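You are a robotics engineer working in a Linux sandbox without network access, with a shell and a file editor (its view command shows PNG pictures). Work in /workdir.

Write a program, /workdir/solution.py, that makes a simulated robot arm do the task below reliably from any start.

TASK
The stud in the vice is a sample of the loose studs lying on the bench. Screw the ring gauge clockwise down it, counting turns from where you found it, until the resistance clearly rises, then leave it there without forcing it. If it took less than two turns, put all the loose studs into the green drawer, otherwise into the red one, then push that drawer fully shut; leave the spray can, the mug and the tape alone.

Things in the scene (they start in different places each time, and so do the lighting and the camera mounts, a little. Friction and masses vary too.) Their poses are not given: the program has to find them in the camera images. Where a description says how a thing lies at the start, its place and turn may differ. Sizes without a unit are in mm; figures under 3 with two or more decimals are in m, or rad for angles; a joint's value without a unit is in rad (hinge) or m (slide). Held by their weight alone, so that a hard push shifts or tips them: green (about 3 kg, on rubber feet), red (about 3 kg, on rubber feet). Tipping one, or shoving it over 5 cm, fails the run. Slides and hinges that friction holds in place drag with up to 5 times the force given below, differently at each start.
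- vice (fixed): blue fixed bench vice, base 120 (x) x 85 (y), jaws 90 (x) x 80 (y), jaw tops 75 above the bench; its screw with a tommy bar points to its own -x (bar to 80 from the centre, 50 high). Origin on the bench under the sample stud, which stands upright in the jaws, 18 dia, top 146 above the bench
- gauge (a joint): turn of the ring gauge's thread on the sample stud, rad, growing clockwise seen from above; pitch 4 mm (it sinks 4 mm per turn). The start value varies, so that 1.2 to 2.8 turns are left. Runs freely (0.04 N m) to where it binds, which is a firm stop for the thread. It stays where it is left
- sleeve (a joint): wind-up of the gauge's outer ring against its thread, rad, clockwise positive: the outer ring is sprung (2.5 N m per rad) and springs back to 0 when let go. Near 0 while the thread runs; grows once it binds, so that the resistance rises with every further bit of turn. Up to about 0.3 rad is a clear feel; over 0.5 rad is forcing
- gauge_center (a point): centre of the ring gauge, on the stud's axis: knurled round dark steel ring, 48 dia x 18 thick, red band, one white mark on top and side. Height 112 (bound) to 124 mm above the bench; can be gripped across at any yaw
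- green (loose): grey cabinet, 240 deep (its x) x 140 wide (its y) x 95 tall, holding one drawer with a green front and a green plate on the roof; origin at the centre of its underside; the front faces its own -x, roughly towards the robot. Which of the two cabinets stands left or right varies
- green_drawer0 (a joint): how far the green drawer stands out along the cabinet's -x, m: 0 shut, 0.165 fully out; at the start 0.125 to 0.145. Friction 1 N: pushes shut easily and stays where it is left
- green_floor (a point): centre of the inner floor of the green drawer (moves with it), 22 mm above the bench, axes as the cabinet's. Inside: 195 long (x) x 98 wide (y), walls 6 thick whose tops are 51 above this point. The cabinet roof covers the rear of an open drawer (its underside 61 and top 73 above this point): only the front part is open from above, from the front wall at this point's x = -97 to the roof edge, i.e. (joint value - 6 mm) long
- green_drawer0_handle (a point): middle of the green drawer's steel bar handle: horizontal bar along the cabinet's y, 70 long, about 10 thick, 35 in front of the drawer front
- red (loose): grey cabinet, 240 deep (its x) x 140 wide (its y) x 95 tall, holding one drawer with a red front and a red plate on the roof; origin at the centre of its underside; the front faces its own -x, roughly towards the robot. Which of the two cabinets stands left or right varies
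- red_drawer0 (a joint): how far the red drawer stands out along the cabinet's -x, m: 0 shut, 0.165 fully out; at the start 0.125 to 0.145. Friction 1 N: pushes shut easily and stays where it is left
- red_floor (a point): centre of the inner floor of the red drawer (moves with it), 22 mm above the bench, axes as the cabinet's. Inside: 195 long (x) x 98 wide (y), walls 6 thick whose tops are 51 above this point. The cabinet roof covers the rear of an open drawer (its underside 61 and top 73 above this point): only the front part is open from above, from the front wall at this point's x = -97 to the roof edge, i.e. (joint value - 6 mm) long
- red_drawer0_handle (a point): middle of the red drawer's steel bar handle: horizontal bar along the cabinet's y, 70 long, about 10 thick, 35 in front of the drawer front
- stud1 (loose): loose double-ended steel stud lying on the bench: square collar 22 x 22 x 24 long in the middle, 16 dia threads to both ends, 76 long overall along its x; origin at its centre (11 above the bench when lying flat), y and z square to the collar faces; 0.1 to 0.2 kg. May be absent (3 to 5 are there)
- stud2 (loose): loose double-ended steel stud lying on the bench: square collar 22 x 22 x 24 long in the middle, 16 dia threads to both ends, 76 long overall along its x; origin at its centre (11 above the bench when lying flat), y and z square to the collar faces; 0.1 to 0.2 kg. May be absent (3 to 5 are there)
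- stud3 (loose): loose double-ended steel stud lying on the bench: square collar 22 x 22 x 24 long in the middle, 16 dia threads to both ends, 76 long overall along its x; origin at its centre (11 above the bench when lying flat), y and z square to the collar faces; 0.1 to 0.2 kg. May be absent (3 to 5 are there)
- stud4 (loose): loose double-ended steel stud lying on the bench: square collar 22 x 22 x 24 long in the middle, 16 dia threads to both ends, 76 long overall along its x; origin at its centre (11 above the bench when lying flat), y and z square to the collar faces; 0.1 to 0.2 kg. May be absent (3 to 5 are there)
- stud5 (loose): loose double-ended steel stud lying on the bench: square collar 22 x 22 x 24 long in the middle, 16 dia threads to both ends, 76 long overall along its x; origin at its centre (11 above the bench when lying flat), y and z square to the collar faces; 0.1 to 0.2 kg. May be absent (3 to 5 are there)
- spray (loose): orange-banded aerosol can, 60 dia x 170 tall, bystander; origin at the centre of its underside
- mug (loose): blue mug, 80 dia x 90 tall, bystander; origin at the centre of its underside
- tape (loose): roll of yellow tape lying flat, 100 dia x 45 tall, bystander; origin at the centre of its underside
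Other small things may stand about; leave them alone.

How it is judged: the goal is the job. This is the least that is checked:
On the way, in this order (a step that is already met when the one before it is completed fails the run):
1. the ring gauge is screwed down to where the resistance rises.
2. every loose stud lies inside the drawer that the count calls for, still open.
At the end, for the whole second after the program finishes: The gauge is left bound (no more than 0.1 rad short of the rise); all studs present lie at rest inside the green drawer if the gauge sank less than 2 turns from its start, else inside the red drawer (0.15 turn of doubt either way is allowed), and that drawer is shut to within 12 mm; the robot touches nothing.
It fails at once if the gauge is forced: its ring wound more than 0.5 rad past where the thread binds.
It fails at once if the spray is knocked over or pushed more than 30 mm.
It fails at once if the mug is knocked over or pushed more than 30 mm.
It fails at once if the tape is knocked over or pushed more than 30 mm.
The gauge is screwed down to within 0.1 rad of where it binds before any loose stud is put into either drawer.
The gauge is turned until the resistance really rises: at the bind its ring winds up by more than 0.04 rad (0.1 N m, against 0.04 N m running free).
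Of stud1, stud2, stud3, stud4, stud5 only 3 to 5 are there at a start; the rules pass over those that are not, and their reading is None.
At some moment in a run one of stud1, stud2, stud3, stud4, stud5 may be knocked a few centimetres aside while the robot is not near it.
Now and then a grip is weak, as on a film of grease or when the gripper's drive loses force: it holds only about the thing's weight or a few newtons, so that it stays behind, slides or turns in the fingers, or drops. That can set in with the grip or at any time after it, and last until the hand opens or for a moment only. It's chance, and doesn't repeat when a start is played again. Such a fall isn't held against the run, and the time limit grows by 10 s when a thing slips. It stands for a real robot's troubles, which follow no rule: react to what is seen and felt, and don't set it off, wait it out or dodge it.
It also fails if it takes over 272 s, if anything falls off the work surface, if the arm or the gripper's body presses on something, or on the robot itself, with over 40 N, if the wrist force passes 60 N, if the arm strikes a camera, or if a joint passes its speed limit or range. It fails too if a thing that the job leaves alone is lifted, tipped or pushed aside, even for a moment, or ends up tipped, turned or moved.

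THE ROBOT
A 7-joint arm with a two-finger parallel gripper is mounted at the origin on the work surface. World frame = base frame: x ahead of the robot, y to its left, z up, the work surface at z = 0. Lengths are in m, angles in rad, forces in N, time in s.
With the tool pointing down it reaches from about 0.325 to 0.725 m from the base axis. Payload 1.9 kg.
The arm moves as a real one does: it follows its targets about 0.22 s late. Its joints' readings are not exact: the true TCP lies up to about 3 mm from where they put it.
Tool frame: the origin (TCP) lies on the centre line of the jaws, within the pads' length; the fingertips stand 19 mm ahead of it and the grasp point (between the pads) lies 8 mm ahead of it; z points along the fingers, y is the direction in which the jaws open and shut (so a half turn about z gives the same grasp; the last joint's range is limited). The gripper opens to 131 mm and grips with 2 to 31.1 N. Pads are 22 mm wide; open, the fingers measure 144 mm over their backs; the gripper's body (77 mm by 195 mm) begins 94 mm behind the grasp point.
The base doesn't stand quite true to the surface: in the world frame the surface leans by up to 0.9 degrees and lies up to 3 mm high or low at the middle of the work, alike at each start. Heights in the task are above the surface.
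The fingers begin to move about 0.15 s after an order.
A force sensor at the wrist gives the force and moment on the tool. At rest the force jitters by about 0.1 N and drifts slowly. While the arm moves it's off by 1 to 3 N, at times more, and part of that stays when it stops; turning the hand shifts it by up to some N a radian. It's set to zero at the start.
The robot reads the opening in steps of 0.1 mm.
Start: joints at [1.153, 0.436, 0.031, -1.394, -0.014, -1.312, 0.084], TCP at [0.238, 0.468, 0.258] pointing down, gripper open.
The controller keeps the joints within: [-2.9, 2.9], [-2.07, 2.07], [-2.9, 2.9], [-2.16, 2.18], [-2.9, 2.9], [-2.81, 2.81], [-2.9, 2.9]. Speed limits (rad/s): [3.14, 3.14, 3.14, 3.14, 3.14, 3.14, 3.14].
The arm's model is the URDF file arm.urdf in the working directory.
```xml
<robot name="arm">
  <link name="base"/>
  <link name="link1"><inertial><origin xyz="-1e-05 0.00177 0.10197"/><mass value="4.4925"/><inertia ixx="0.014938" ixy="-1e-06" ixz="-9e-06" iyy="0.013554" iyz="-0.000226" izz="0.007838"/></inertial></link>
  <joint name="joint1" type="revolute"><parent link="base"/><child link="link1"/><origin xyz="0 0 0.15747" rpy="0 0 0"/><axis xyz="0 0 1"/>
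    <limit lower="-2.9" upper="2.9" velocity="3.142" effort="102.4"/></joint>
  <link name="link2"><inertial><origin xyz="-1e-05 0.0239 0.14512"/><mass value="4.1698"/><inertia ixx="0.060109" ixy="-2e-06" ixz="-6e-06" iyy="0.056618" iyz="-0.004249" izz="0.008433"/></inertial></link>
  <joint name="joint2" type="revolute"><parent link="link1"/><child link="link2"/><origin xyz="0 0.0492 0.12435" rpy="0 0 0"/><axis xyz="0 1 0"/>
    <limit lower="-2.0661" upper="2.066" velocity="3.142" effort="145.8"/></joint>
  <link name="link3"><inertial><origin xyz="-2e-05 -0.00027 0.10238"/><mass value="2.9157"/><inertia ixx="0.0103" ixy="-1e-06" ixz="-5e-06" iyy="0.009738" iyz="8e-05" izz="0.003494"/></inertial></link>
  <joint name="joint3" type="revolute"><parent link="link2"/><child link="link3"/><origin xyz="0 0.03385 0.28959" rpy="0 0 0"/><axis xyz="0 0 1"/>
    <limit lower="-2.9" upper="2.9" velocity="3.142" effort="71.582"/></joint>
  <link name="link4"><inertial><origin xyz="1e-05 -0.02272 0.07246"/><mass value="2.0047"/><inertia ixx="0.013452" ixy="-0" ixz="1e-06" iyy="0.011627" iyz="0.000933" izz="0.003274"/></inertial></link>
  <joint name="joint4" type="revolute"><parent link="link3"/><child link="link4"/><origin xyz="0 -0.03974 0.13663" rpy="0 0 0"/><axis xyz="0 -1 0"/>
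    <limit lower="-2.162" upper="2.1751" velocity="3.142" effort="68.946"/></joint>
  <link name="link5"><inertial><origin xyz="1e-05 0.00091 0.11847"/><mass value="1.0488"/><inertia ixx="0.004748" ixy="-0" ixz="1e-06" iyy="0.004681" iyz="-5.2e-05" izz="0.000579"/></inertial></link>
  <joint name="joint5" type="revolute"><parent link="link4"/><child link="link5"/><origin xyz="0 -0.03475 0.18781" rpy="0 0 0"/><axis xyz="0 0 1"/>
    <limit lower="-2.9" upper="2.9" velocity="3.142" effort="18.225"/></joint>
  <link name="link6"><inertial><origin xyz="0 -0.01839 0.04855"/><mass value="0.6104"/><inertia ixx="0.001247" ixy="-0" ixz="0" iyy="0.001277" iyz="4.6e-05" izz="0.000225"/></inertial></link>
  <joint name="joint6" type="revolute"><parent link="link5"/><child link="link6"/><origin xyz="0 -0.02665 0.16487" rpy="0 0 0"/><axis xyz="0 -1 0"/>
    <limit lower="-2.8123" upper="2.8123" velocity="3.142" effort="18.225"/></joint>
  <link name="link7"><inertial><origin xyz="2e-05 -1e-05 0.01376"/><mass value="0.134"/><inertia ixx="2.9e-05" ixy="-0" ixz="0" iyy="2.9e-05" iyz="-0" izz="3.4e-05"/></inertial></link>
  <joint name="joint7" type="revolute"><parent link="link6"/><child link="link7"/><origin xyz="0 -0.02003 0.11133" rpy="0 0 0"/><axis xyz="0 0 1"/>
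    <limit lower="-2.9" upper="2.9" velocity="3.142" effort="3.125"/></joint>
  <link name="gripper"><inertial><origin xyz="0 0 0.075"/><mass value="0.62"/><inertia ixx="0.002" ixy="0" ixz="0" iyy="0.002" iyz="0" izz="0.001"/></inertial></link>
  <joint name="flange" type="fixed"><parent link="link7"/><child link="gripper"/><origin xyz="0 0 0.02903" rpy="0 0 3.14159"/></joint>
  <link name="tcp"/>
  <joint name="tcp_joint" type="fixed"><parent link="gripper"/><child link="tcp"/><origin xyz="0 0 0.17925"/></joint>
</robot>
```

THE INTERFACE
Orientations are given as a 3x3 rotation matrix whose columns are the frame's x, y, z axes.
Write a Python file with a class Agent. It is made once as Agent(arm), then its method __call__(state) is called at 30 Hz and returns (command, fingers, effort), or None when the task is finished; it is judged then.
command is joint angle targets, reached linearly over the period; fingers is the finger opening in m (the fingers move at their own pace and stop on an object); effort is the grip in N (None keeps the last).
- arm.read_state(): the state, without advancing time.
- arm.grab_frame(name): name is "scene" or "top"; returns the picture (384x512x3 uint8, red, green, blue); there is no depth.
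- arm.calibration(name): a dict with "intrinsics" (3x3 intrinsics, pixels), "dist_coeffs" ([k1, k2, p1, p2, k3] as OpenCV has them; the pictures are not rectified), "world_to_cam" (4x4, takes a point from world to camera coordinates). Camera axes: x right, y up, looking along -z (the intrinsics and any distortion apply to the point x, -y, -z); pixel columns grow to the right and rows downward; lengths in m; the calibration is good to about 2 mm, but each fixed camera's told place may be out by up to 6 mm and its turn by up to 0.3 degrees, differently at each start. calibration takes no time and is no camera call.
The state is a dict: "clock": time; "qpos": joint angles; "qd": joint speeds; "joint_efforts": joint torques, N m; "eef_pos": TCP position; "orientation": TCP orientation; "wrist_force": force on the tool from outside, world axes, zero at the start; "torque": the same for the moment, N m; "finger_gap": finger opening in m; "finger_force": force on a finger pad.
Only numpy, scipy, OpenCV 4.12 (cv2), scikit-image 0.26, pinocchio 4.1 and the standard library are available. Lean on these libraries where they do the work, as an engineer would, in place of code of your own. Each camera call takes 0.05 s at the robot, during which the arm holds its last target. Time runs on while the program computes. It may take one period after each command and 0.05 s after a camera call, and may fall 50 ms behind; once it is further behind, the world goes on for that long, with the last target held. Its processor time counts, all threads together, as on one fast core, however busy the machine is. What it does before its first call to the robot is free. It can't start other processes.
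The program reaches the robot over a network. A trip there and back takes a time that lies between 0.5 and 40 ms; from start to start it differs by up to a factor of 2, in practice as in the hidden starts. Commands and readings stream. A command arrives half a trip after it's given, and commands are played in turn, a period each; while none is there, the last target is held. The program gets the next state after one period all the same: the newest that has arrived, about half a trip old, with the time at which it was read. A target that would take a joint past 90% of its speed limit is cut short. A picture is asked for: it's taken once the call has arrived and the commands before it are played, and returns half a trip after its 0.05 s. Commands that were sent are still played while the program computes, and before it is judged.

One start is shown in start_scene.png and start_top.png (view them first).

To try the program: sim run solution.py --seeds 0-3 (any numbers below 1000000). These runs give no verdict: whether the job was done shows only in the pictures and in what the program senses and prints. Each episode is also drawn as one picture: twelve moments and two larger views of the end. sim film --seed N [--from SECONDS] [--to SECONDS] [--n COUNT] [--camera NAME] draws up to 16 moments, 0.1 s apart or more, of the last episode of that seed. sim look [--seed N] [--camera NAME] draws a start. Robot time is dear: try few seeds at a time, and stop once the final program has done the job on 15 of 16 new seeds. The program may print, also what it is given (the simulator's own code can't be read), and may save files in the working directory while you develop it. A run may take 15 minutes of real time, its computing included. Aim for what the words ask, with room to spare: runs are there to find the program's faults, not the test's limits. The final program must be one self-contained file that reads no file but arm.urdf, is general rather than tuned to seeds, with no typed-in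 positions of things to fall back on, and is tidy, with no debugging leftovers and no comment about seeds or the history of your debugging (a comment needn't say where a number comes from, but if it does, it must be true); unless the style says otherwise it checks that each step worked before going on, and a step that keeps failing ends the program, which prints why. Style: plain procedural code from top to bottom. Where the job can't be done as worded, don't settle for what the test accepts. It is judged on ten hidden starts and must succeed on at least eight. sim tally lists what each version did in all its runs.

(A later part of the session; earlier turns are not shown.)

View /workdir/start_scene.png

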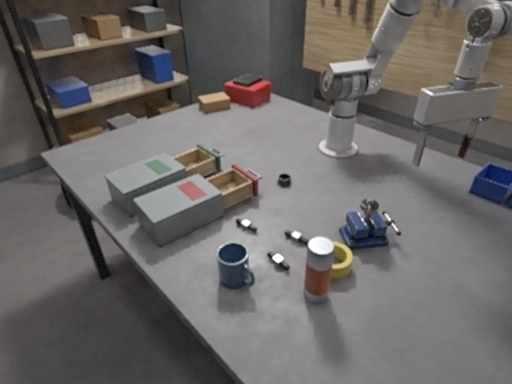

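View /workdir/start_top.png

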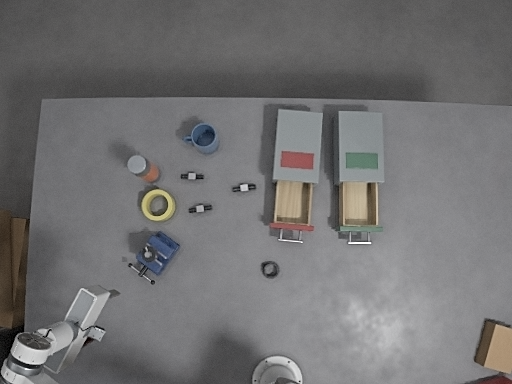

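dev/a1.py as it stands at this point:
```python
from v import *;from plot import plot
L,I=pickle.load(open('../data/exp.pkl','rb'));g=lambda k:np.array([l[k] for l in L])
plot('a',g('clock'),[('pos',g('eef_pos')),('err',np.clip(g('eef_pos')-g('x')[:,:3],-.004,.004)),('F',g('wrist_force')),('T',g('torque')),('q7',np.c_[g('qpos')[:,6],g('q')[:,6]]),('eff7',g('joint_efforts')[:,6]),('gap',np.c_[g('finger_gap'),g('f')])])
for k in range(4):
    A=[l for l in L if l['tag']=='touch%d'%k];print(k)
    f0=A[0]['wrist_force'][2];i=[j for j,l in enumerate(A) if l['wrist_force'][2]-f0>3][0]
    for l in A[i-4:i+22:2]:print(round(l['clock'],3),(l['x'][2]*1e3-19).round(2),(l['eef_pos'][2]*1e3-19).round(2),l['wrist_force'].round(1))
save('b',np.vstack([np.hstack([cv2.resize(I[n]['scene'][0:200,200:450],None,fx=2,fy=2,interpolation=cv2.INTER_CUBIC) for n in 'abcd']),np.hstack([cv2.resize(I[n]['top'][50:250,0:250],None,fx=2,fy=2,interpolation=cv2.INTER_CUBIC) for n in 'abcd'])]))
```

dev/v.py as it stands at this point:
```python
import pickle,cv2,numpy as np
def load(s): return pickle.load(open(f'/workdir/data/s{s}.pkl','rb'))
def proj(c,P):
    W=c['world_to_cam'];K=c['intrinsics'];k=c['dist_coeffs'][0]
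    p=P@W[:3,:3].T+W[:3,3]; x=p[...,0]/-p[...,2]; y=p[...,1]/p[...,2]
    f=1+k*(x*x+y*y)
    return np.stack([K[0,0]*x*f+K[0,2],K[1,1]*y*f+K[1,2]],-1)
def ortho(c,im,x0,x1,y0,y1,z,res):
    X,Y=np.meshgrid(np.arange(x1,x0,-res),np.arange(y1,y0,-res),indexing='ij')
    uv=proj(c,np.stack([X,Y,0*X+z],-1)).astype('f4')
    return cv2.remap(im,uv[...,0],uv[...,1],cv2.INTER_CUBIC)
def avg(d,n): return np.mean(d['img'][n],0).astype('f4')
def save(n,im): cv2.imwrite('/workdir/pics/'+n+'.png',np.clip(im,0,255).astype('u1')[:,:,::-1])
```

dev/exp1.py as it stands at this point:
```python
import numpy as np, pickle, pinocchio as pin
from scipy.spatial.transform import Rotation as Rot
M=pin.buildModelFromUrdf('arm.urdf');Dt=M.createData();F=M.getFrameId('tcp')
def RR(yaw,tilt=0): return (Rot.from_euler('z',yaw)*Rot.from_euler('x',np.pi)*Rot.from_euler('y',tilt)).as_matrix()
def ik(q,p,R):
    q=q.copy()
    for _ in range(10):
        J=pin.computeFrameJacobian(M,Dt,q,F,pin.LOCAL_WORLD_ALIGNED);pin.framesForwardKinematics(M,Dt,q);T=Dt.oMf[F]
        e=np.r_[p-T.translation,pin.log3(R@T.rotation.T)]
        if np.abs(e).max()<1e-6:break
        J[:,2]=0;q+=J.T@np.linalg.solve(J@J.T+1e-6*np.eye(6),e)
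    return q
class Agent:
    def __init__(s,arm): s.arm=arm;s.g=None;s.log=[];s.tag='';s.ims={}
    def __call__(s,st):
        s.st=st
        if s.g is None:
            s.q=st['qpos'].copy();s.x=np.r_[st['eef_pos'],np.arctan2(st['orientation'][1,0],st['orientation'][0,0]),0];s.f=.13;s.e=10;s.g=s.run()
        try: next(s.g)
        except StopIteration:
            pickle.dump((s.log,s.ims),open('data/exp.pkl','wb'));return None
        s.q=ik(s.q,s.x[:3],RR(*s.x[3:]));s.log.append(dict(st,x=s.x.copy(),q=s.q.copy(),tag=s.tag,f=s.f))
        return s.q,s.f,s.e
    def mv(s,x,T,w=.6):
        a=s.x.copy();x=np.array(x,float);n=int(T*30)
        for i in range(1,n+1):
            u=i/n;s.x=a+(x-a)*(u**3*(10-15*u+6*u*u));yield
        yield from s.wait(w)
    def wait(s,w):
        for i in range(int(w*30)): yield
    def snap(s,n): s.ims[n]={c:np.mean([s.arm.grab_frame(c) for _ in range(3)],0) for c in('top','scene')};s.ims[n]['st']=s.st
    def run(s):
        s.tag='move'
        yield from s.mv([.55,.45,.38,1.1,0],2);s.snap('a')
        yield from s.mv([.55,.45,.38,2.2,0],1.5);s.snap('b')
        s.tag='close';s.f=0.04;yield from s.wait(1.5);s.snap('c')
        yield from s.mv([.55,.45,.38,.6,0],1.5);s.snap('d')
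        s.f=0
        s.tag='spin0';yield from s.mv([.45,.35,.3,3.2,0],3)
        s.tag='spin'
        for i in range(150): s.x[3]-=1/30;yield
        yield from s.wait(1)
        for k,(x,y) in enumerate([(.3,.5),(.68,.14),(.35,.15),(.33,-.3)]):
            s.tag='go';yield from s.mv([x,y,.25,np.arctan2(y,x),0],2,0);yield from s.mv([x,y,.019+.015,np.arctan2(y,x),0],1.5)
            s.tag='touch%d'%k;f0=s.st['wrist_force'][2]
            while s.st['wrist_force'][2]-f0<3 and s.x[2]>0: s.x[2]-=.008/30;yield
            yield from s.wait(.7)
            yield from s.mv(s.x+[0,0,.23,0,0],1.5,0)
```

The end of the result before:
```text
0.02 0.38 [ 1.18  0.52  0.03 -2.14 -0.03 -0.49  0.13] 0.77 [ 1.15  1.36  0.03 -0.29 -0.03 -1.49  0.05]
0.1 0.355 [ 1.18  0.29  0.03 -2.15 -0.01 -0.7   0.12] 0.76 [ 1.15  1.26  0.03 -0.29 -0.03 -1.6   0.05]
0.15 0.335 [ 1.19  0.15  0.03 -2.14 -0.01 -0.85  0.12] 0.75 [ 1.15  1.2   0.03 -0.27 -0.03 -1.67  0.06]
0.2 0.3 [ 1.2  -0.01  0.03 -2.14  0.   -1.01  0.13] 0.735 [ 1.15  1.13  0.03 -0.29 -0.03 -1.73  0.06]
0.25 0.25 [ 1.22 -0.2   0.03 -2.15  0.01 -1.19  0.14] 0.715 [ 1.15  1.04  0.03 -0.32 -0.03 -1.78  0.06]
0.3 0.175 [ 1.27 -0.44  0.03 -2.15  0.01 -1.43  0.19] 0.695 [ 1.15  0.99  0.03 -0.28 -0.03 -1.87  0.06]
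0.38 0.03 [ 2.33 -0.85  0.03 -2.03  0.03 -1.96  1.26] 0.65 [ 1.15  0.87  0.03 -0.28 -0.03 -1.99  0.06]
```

```bash
cd /workdir; sed -i 's/\.55,\.45,\.38/.5,.4,.3/g; s/(.35,.15),(.33,-.3)/(.4,.1),(.28,-.3)/; s/(.68,.14)/(.68,.12)/' dev/exp1.py; sim run dev/exp1.py --seeds 2 && cd dev && python3 a1.py
```

```text
seed 2: ran (54.78 s, 0.08 s of it while the program computed)
  peaks (forces smoothed over 0.04 s; joint_speed as a share of its limit): {'wrist_N': 15.81, 'joint_speed': 0.71}
seed 2 drawn, picture: /workdir/pics/film_16_2.png
1 run
0
25.083 3.27 5.37 [ 0.1 -0.3 -0. ]
25.15 2.73 5.02 [-0.4 -0.2  1.5]
25.217 2.47 4.97 [-0.8 -0.8  4.4]
25.283 2.47 4.95 [-1.6 -1.6  6.5]
25.35 2.47 4.93 [-2.2 -2.   7.8]
25.417 2.47 4.92 [-2.3 -2.3  8.9]
25.483 2.47 4.92 [-2.5 -2.3  9.4]
25.55 2.47 4.91 [-2.9 -2.5  9.7]
25.617 2.47 4.91 [-2.7 -2.6  9.7]
25.683 2.47 4.91 [-2.7 -2.4  9.8]
25.75 2.47 4.9 [-3.  -2.5 10.3]
25.817 2.47 4.9 [-2.6 -2.5  9.8]
25.883 2.47 4.91 [-2.5 -2.4 10. ]
1
33.65 -2.33 -0.19 [-0.9 -0.3  2.7]
33.717 -2.87 -0.19 [-1.7 -0.5  2.6]
33.783 -3.13 -0.21 [-2.6 -0.4  4.1]
33.85 -3.13 -0.23 [-3.1 -0.3  5.8]
33.917 -3.13 -0.26 [-3.7 -0.5  7.4]
33.983 -3.13 -0.27 [-3.6 -0.3  8.2]
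34.05 -3.13 -0.28 [-4.  -0.3  8.5]
34.117 -3.13 -0.28 [-4.1 -0.2  8.9]
34.183 -3.13 -0.28 [-4.3 -0.3  8.8]
34.25 -3.13 -0.28 [-4.1 -0.4  9. ]
34.317 -3.13 -0.29 [-4.2 -0.3  9. ]
34.383 -3.13 -0.29 [-4.2 -0.5  9.1]
34.45 -3.13 -0.28 [-4.2 -0.2  8.8]
2
42.05 -1.0 1.1 [-0.8 -0.5  0.1]
42.117 -1.53 0.57 [-0.7 -0.4  0.4]
42.183 -1.8 0.06 [-0.7 -0.1  3.5]
42.25 -1.8 0.04 [-1.6 -0.5  5.2]
42.317 -1.8 -0.01 [-2.9 -0.2  9.4]
42.383 -1.8 -0.04 [-3.1  0.1 11.9]
42.45 -1.8 -0.04 [-3.7  0.2 13.1]
42.517 -1.8 -0.05 [-3.6 -0.  13.5]
42.583 -1.8 -0.04 [-3.6 -0.  14. ]
42.65 -1.8 -0.05 [-4.   0.3 14. ]
42.717 -1.8 -0.05 [-4.   0.2 14.1]
42.783 -1.8 -0.04 [-3.9  0.  14. ]
42.85 -1.8 -0.05 [-4.2  0.1 13.9]
3
51.05 -5.8 -3.7 [-1.2 -0.3  0. ]
51.117 -6.33 -4.23 [-1.3 -0.1 -0.1]
51.183 -6.6 -4.53 [-1.8  0.6  3.4]
51.25 -6.6 -4.59 [-2.   1.8  8.3]
51.317 -6.6 -4.63 [-2.   2.3 11.5]
51.383 -6.6 -4.64 [-2.3  2.8 13.3]
51.45 -6.6 -4.65 [-2.5  3.  14.1]
51.517 -6.6 -4.65 [-2.7  3.4 14.7]
51.583 -6.6 -4.66 [-2.6  3.6 15. ]
51.65 -6.6 -4.65 [-2.4  3.1 15.3]
51.717 -6.6 -4.66 [-2.5  3.2 15.3]
51.783 -6.6 -4.65 [-2.4  3.4 15.4]
51.85 -6.6 -4.66 [-2.6  3.3 15.3]
```

View /workdir/pics/a.png

View /workdir/pics/b.png

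View /workdir/pics/film_16_2.png

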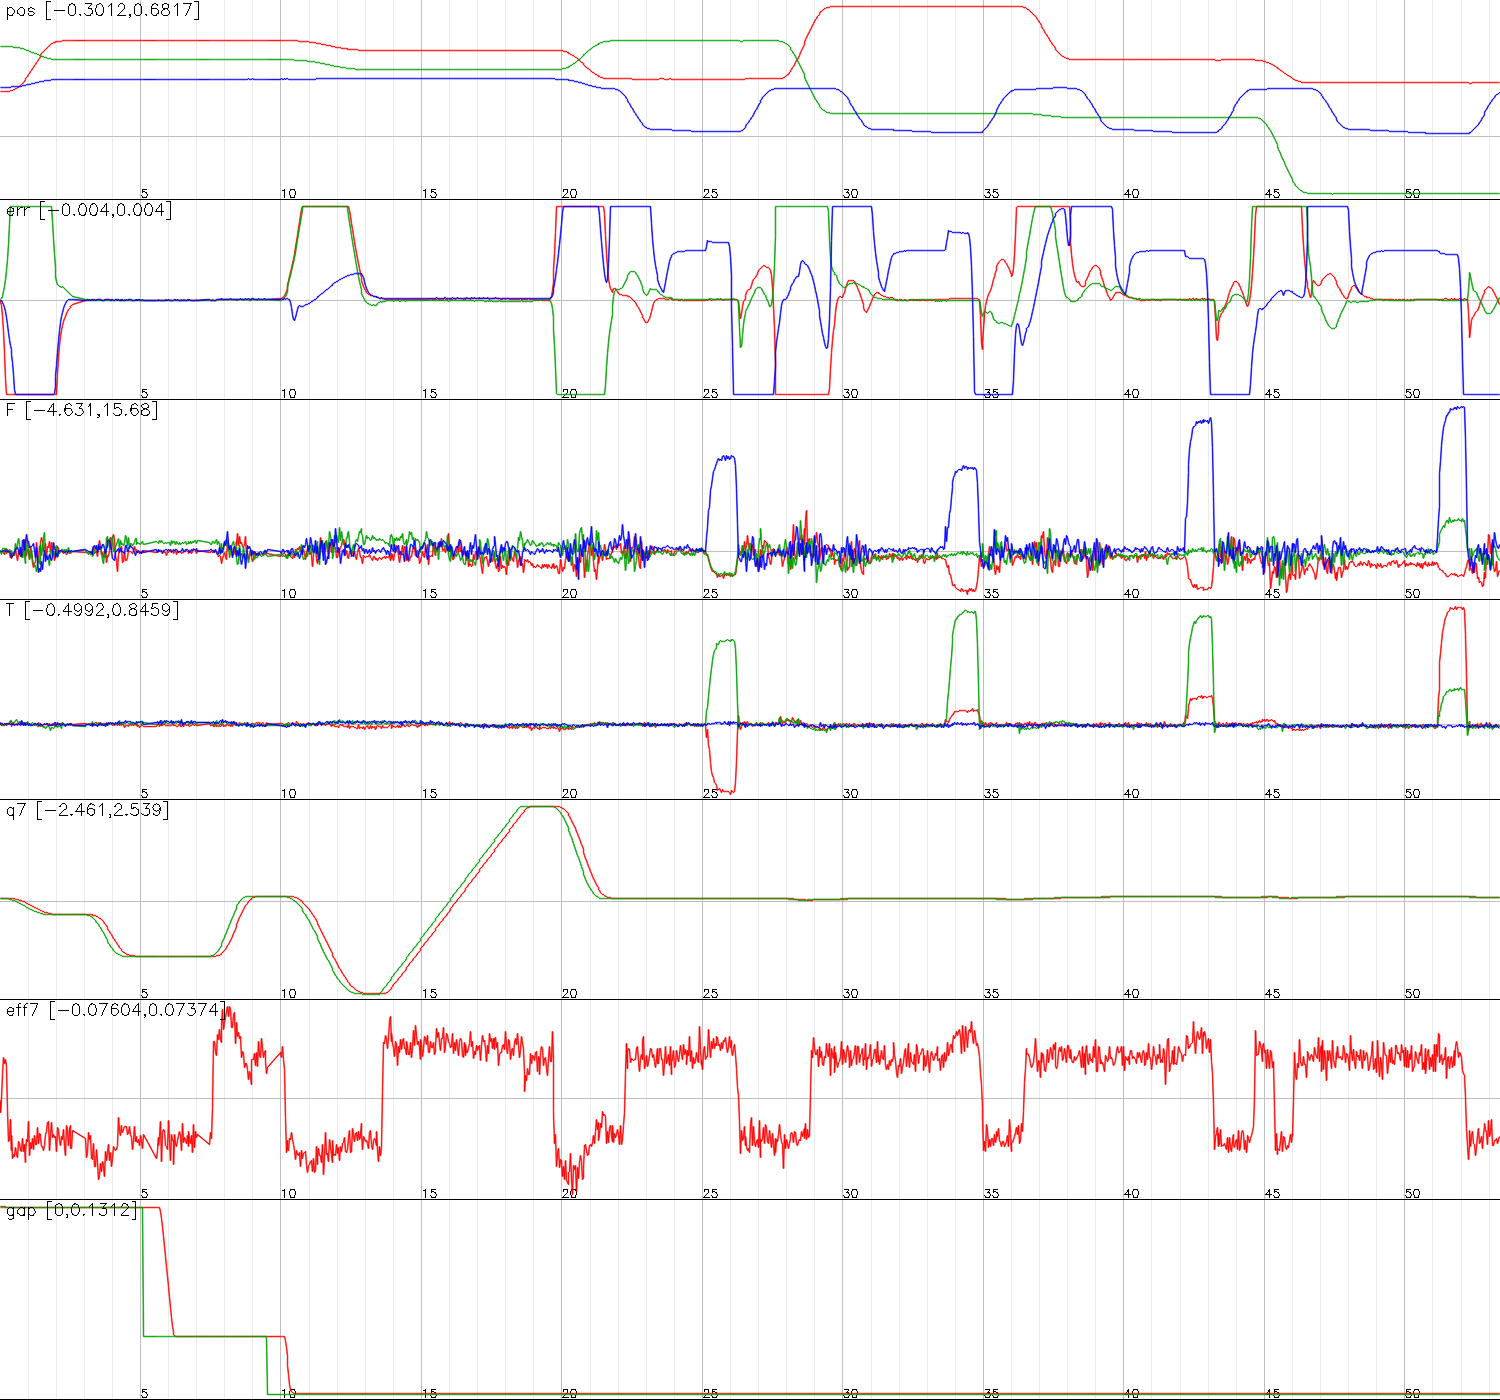

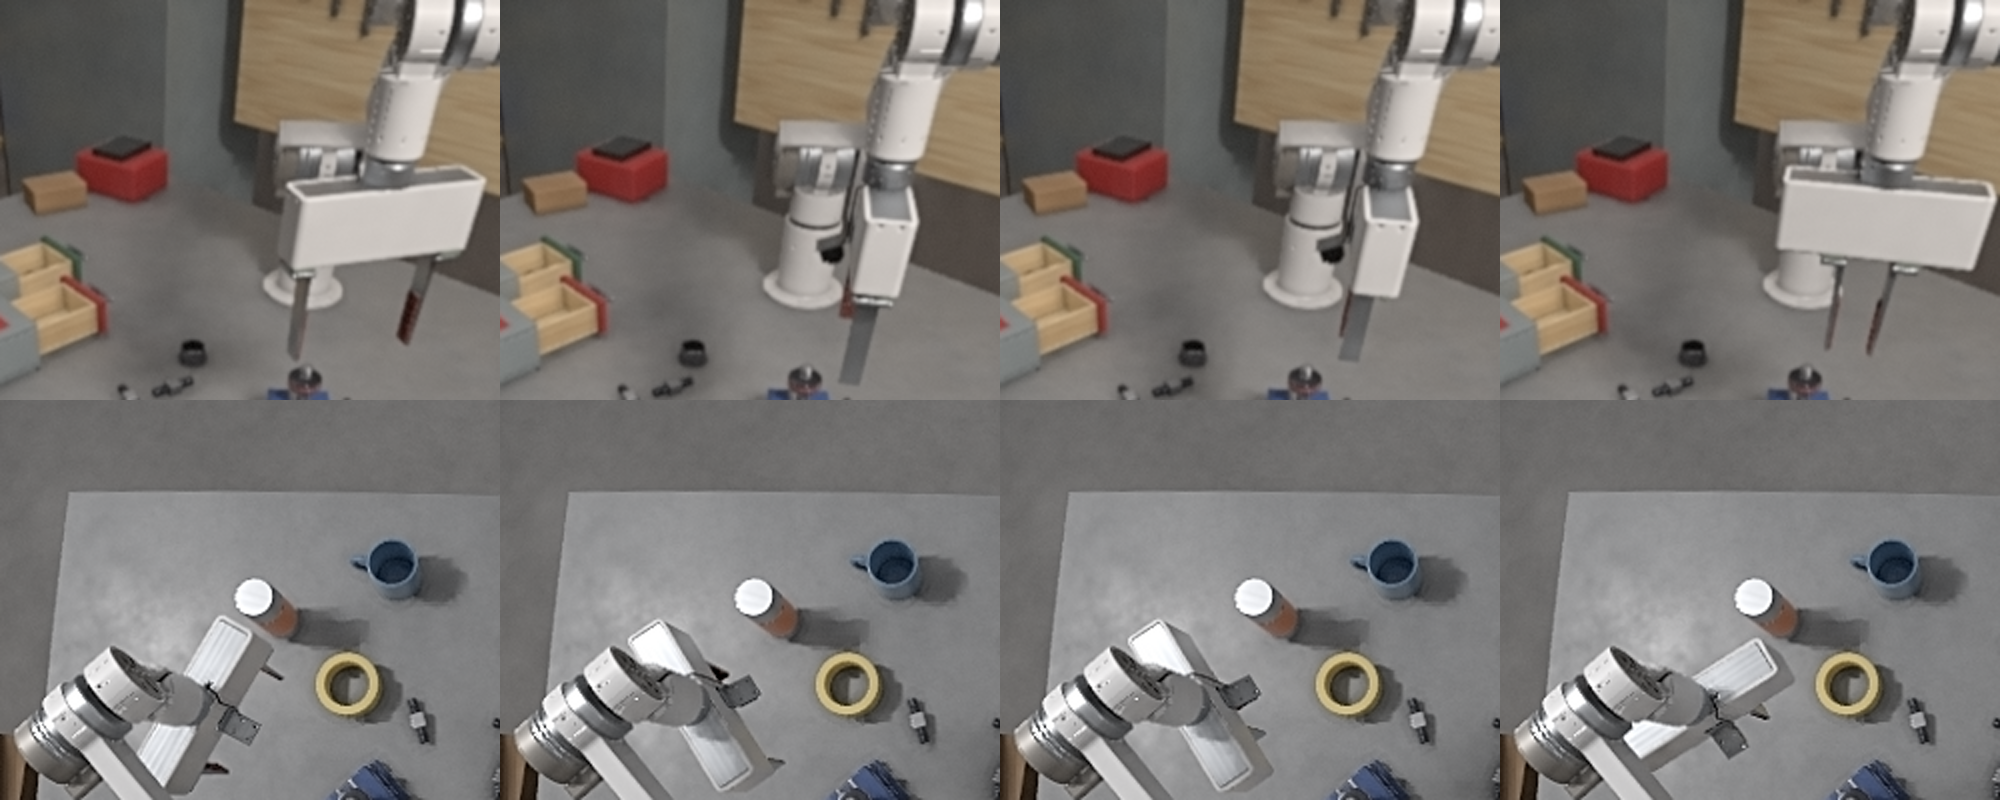

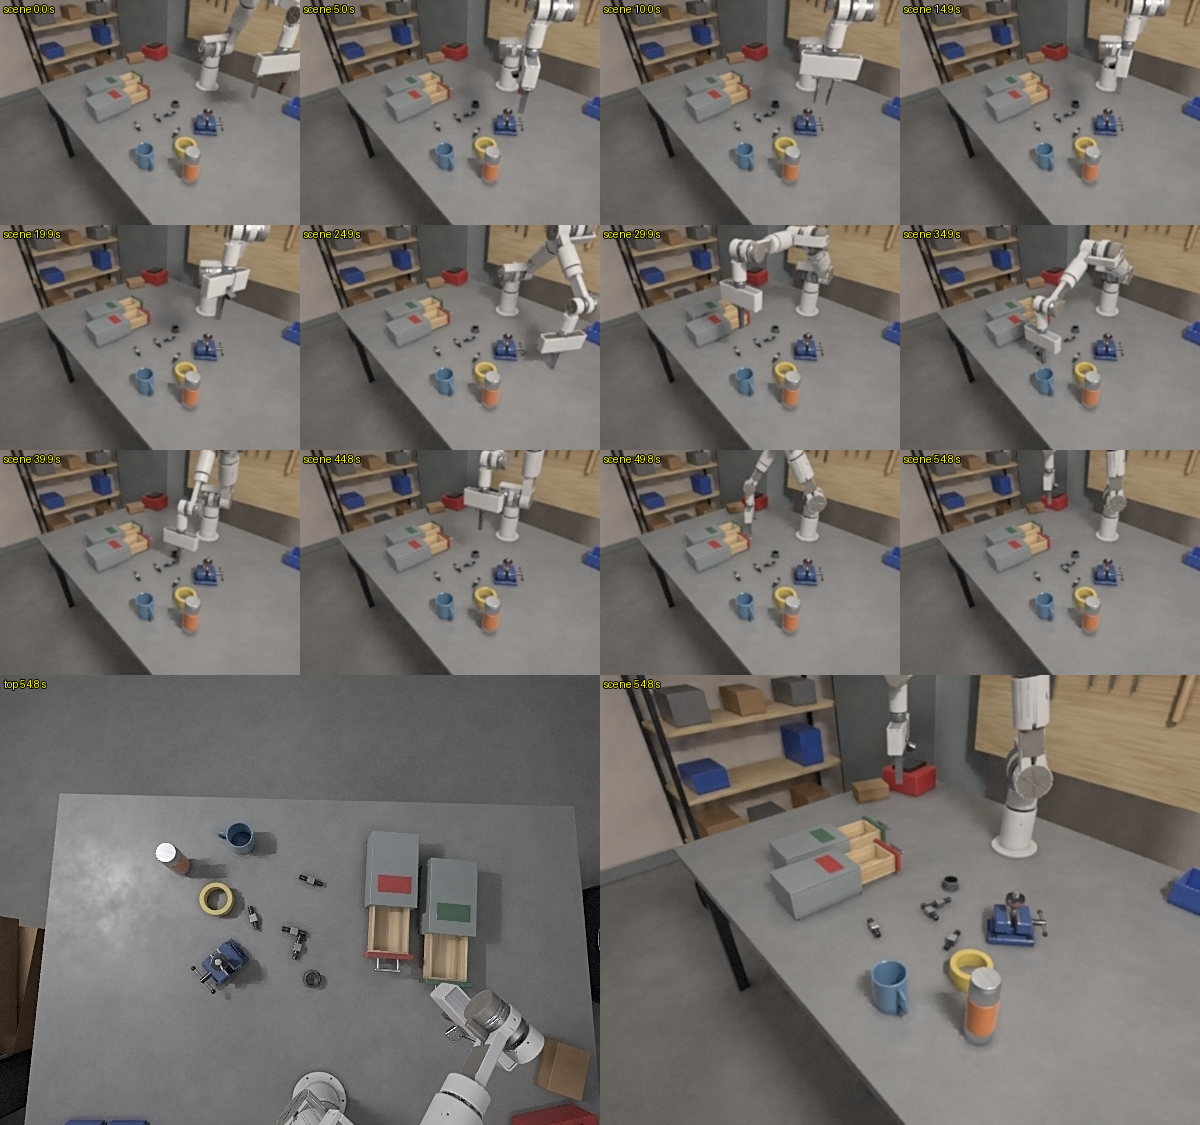

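```bash
cd /workdir/dev; cp ../data/exp.pkl ../data/exp1.pkl; cat > a2.py <<'E'
from v import *
L,I=pickle.load(open('../data/exp1.pkl','rb'));cal=load(2)['cal']
def plane(n,cam,axis,off):
    st=I[n]['st'];R=st['orientation'];p=st['eef_pos']
    A,B=np.meshgrid(np.arange(-.13,.13,.0004),np.arange(-.22,.04,.0004) if axis!=2 else np.arange(-.13,.13,.0004))
    P=[np.stack([0*A+off,A,B],-1),np.stack([A,0*A+off,B],-1),np.stack([A,B,0*A+off],-1)][axis]
    uv=proj(cal[cam],P@R.T+p).astype('f4');im=cv2.remap(I[n][cam].astype('f4'),uv[...,0],uv[...,1],cv2.INTER_CUBIC)
    for k in range(25,650,50): im[:,k:k+1,1]+=60 if k!=325 else 200
    for k in range(0 if axis!=2 else 25,650,50): im[k:k+1,:,1]+=60 if k!=(550 if axis!=2 else 325) else 200
    return im
save('a',np.vstack([np.hstack([plane('b','scene',1,0),plane('c','scene',1,.02),plane('d','scene',0,0)]),np.hstack([plane('a','top',2,-.12),plane('b','top',2,-.12),plane('a','top',2,-.165)])]))
A=[l for l in L if l['tag']=='spin'];print(np.array([l['torque'] for l in A]).std(0),np.array([l['torque'] for l in A]).mean(0))
E
python3 a2.py
```

View /workdir/pics/a.png

```text
[0.01082696 0.01078711 0.01229922] [-1.19308765e-02 -2.08064160e-03  1.70983138e-05]
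```

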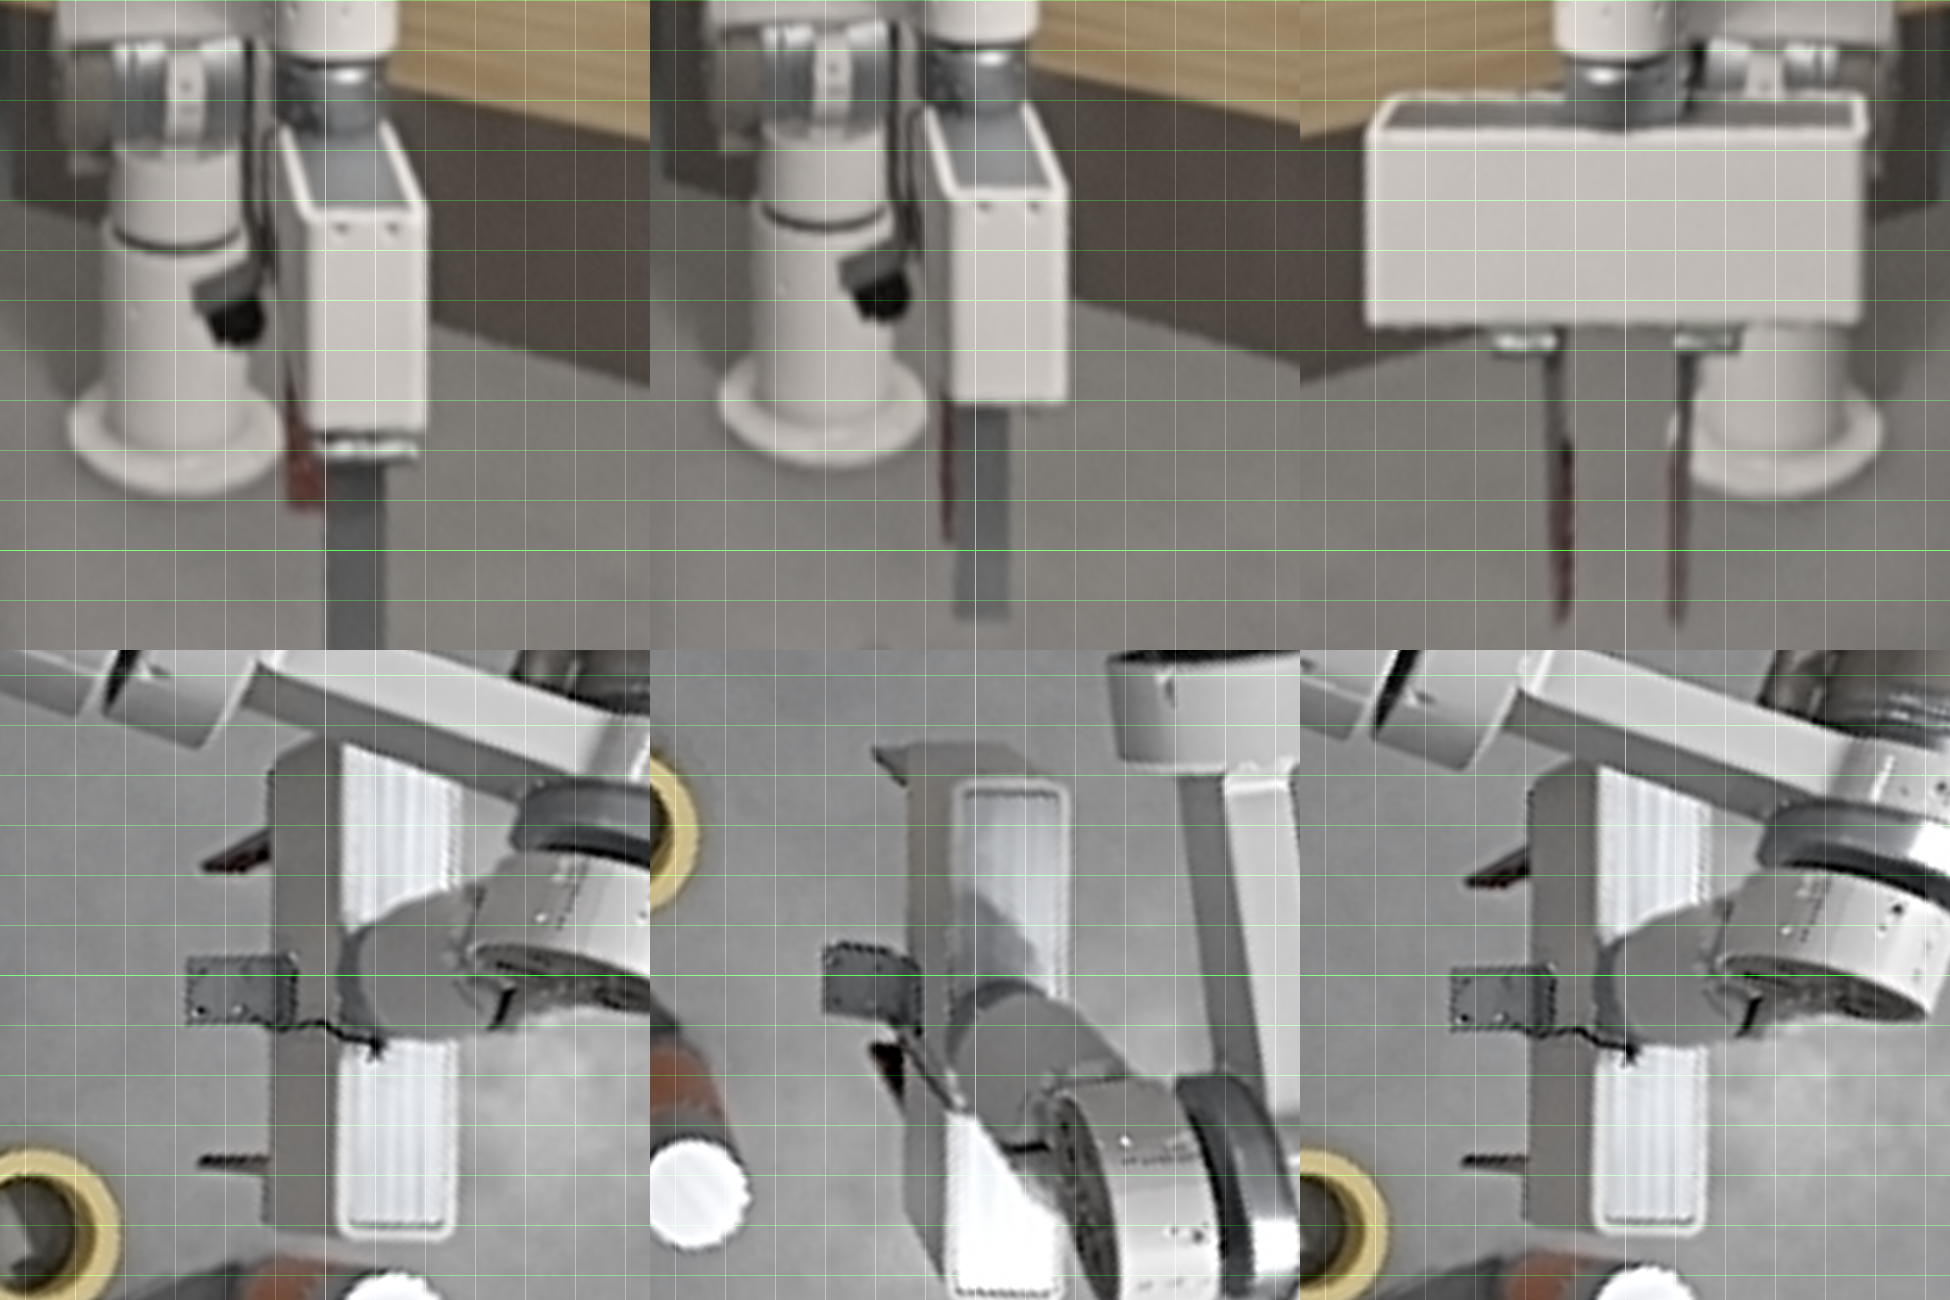

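```bash
cd /workdir/dev; cat > a3.py <<'E'
from v import *
def patch(c,im,o,yaw,z,xs,ys):
    X,Y=np.meshgrid(xs,ys);P=np.stack([o[0]+X*np.cos(yaw)-Y*np.sin(yaw),o[1]+X*np.sin(yaw)+Y*np.cos(yaw),0*X+z],-1)
    uv=proj(c,P).astype('f4');return cv2.remap(im,uv[...,0],uv[...,1],cv2.INTER_CUBIC)
rows=[]
for s in range(12):
    d=load(s);c=d['cal']['top'];im=avg(d,'top');xs=np.arange(.25,.95,.001);ys=np.arange(-.55,.65,.001)
    o=patch(c,im,(0,0),0,.095,xs,ys);r,g,b=o.transpose(2,0,1);S=r+g+b
    for nm,f in(('red',(r-g-np.abs(g-b))/S),('green',(g-np.maximum(r,b))/S)):
        m=(f>(.08 if nm=='red' else .03)).astype('u1');n,l,st,ce=cv2.connectedComponentsWithStats(m);i=1+st[1:,4].argmax()
        t=np.median(f[l==i]);n,l,st,ce=cv2.connectedComponentsWithStats((f>t/2).astype('u1'));i=1+st[1:,4].argmax()
        P=np.argwhere(l==i)[:,::-1]*.001+[xs[0],ys[0]];w,V=np.linalg.eigh(np.cov(P.T));ax=V[:,0]*np.sign(V[0,0]);yaw=np.arctan2(ax[1],ax[0])
        print(s,nm,t.round(3),P.mean(0).round(3),np.sqrt(12*w).round(4),np.degrees(yaw).round(1))
        if s in(0,3,6,8):
            a=patch(c,im,P.mean(0),yaw,.095,np.arange(-.28,.06,.0005),np.arange(-.1,.1,.0005));b=patch(d['cal']['scene'],avg(d,'scene'),P.mean(0)+.065*np.array([-np.sin(yaw),np.cos(yaw)]),yaw,.095,np.arange(-.28,.06,.0005),np.arange(-.1,.1,.0005))
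            a[::40,:,2]+=70;a[:,::40,2]+=70;rows.append(a)
save('a',np.vstack([np.hstack(rows[i*2:i*2+2]) for i in range(4)]))
E
python3 a3.py
```

View /workdir/pics/a.png

```text
0 red 0.219 [ 0.684 -0.087] [0.048  0.0969] -4.9
0 green 0.046 [ 0.645 -0.314] [0.0472 0.0961] 1.9
1 red 0.173 [ 0.666 -0.093] [0.0485 0.097 ] 0.2
1 green 0.048 [ 0.606 -0.304] [0.0461 0.0946] -1.3
2 red 0.255 [ 0.639 -0.211] [0.0479 0.096 ] -3.9
2 green 0.05 [ 0.558 -0.384] [0.0473 0.0951] -4.2
3 red 0.228 [ 0.653 -0.177] [0.0484 0.0966] -0.0
3 green 0.043 [ 0.576 -0.39 ] [0.0487 0.0964] -3.4
4 red 0.196 [ 0.676 -0.103] [0.0481 0.0971] -1.2
4 green 0.046 [ 0.621 -0.3  ] [0.0463 0.0946] -3.4
5 red 0.226 [ 0.639 -0.323] [0.0474 0.0958] -2.6
5 green 0.049 [ 0.674 -0.075] [0.0459 0.0947] -5.0
6 red 0.18 [ 0.626 -0.378] [0.0479 0.0971] 3.3
6 green 0.036 [ 0.647 -0.191] [0.0467 0.0952] -1.8
7 red 0.233 [ 0.641 -0.181] [0.0486 0.0971] -1.8
7 green 0.039 [ 0.622 -0.381] [0.0459 0.0946] 2.8
8 red 0.239 [ 0.611 -0.34 ] [0.0472 0.0978] -2.5
8 green 0.044 [ 0.664 -0.131] [0.047  0.0971] -1.8
9 red 0.205 [ 0.578 -0.356] [0.0489 0.098 ] -4.5
9 green 0.044 [ 0.646 -0.161] [0.0463 0.0951] 3.6
10 red 0.203 [ 0.651 -0.164] [0.0481 0.0972] -2.5
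10 green 0.043 [ 0.604 -0.398] [0.047  0.0955] 2.6
11 red 0.232 [ 0.689 -0.271] [0.0467 0.097 ] -0.6
11 green 0.041 [ 0.66 -0.09] [0.0472 0.0966] -3.5
```

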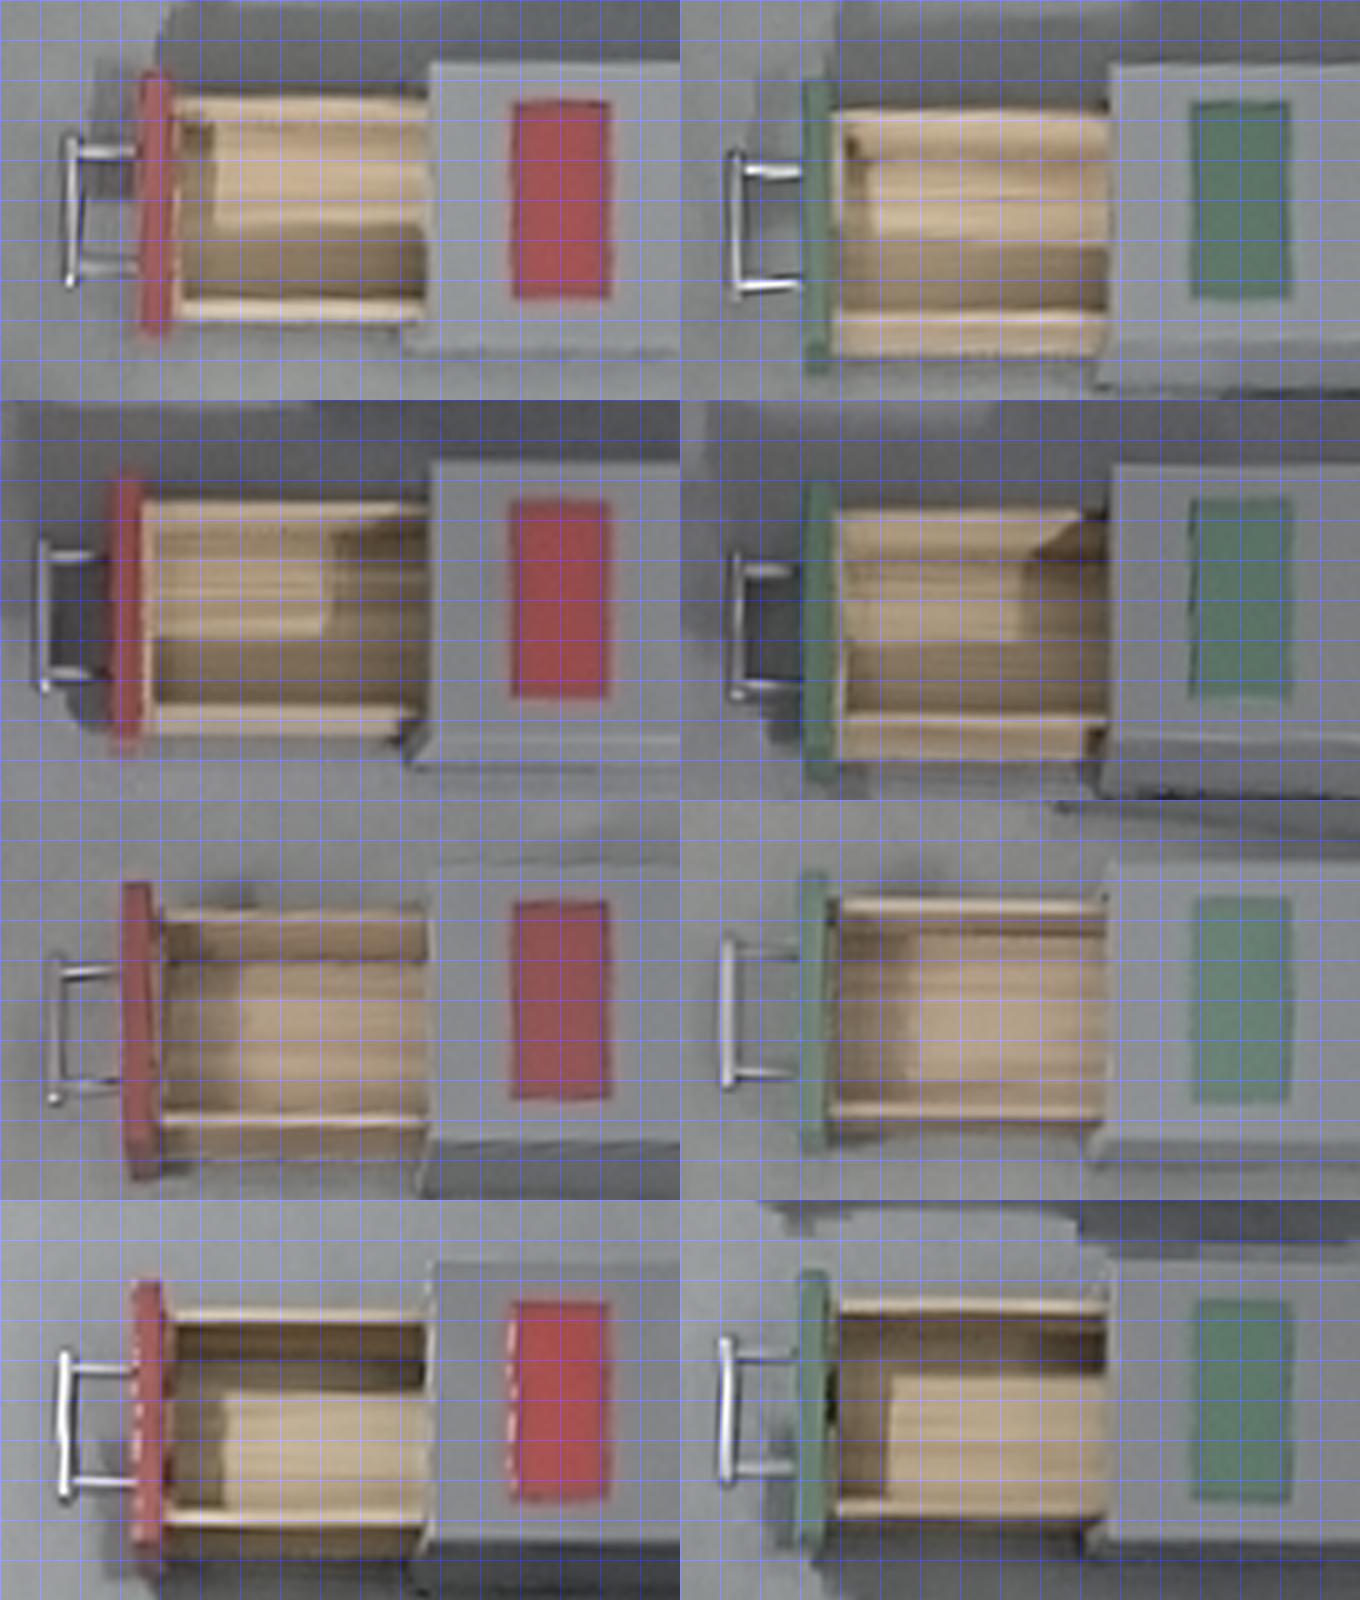

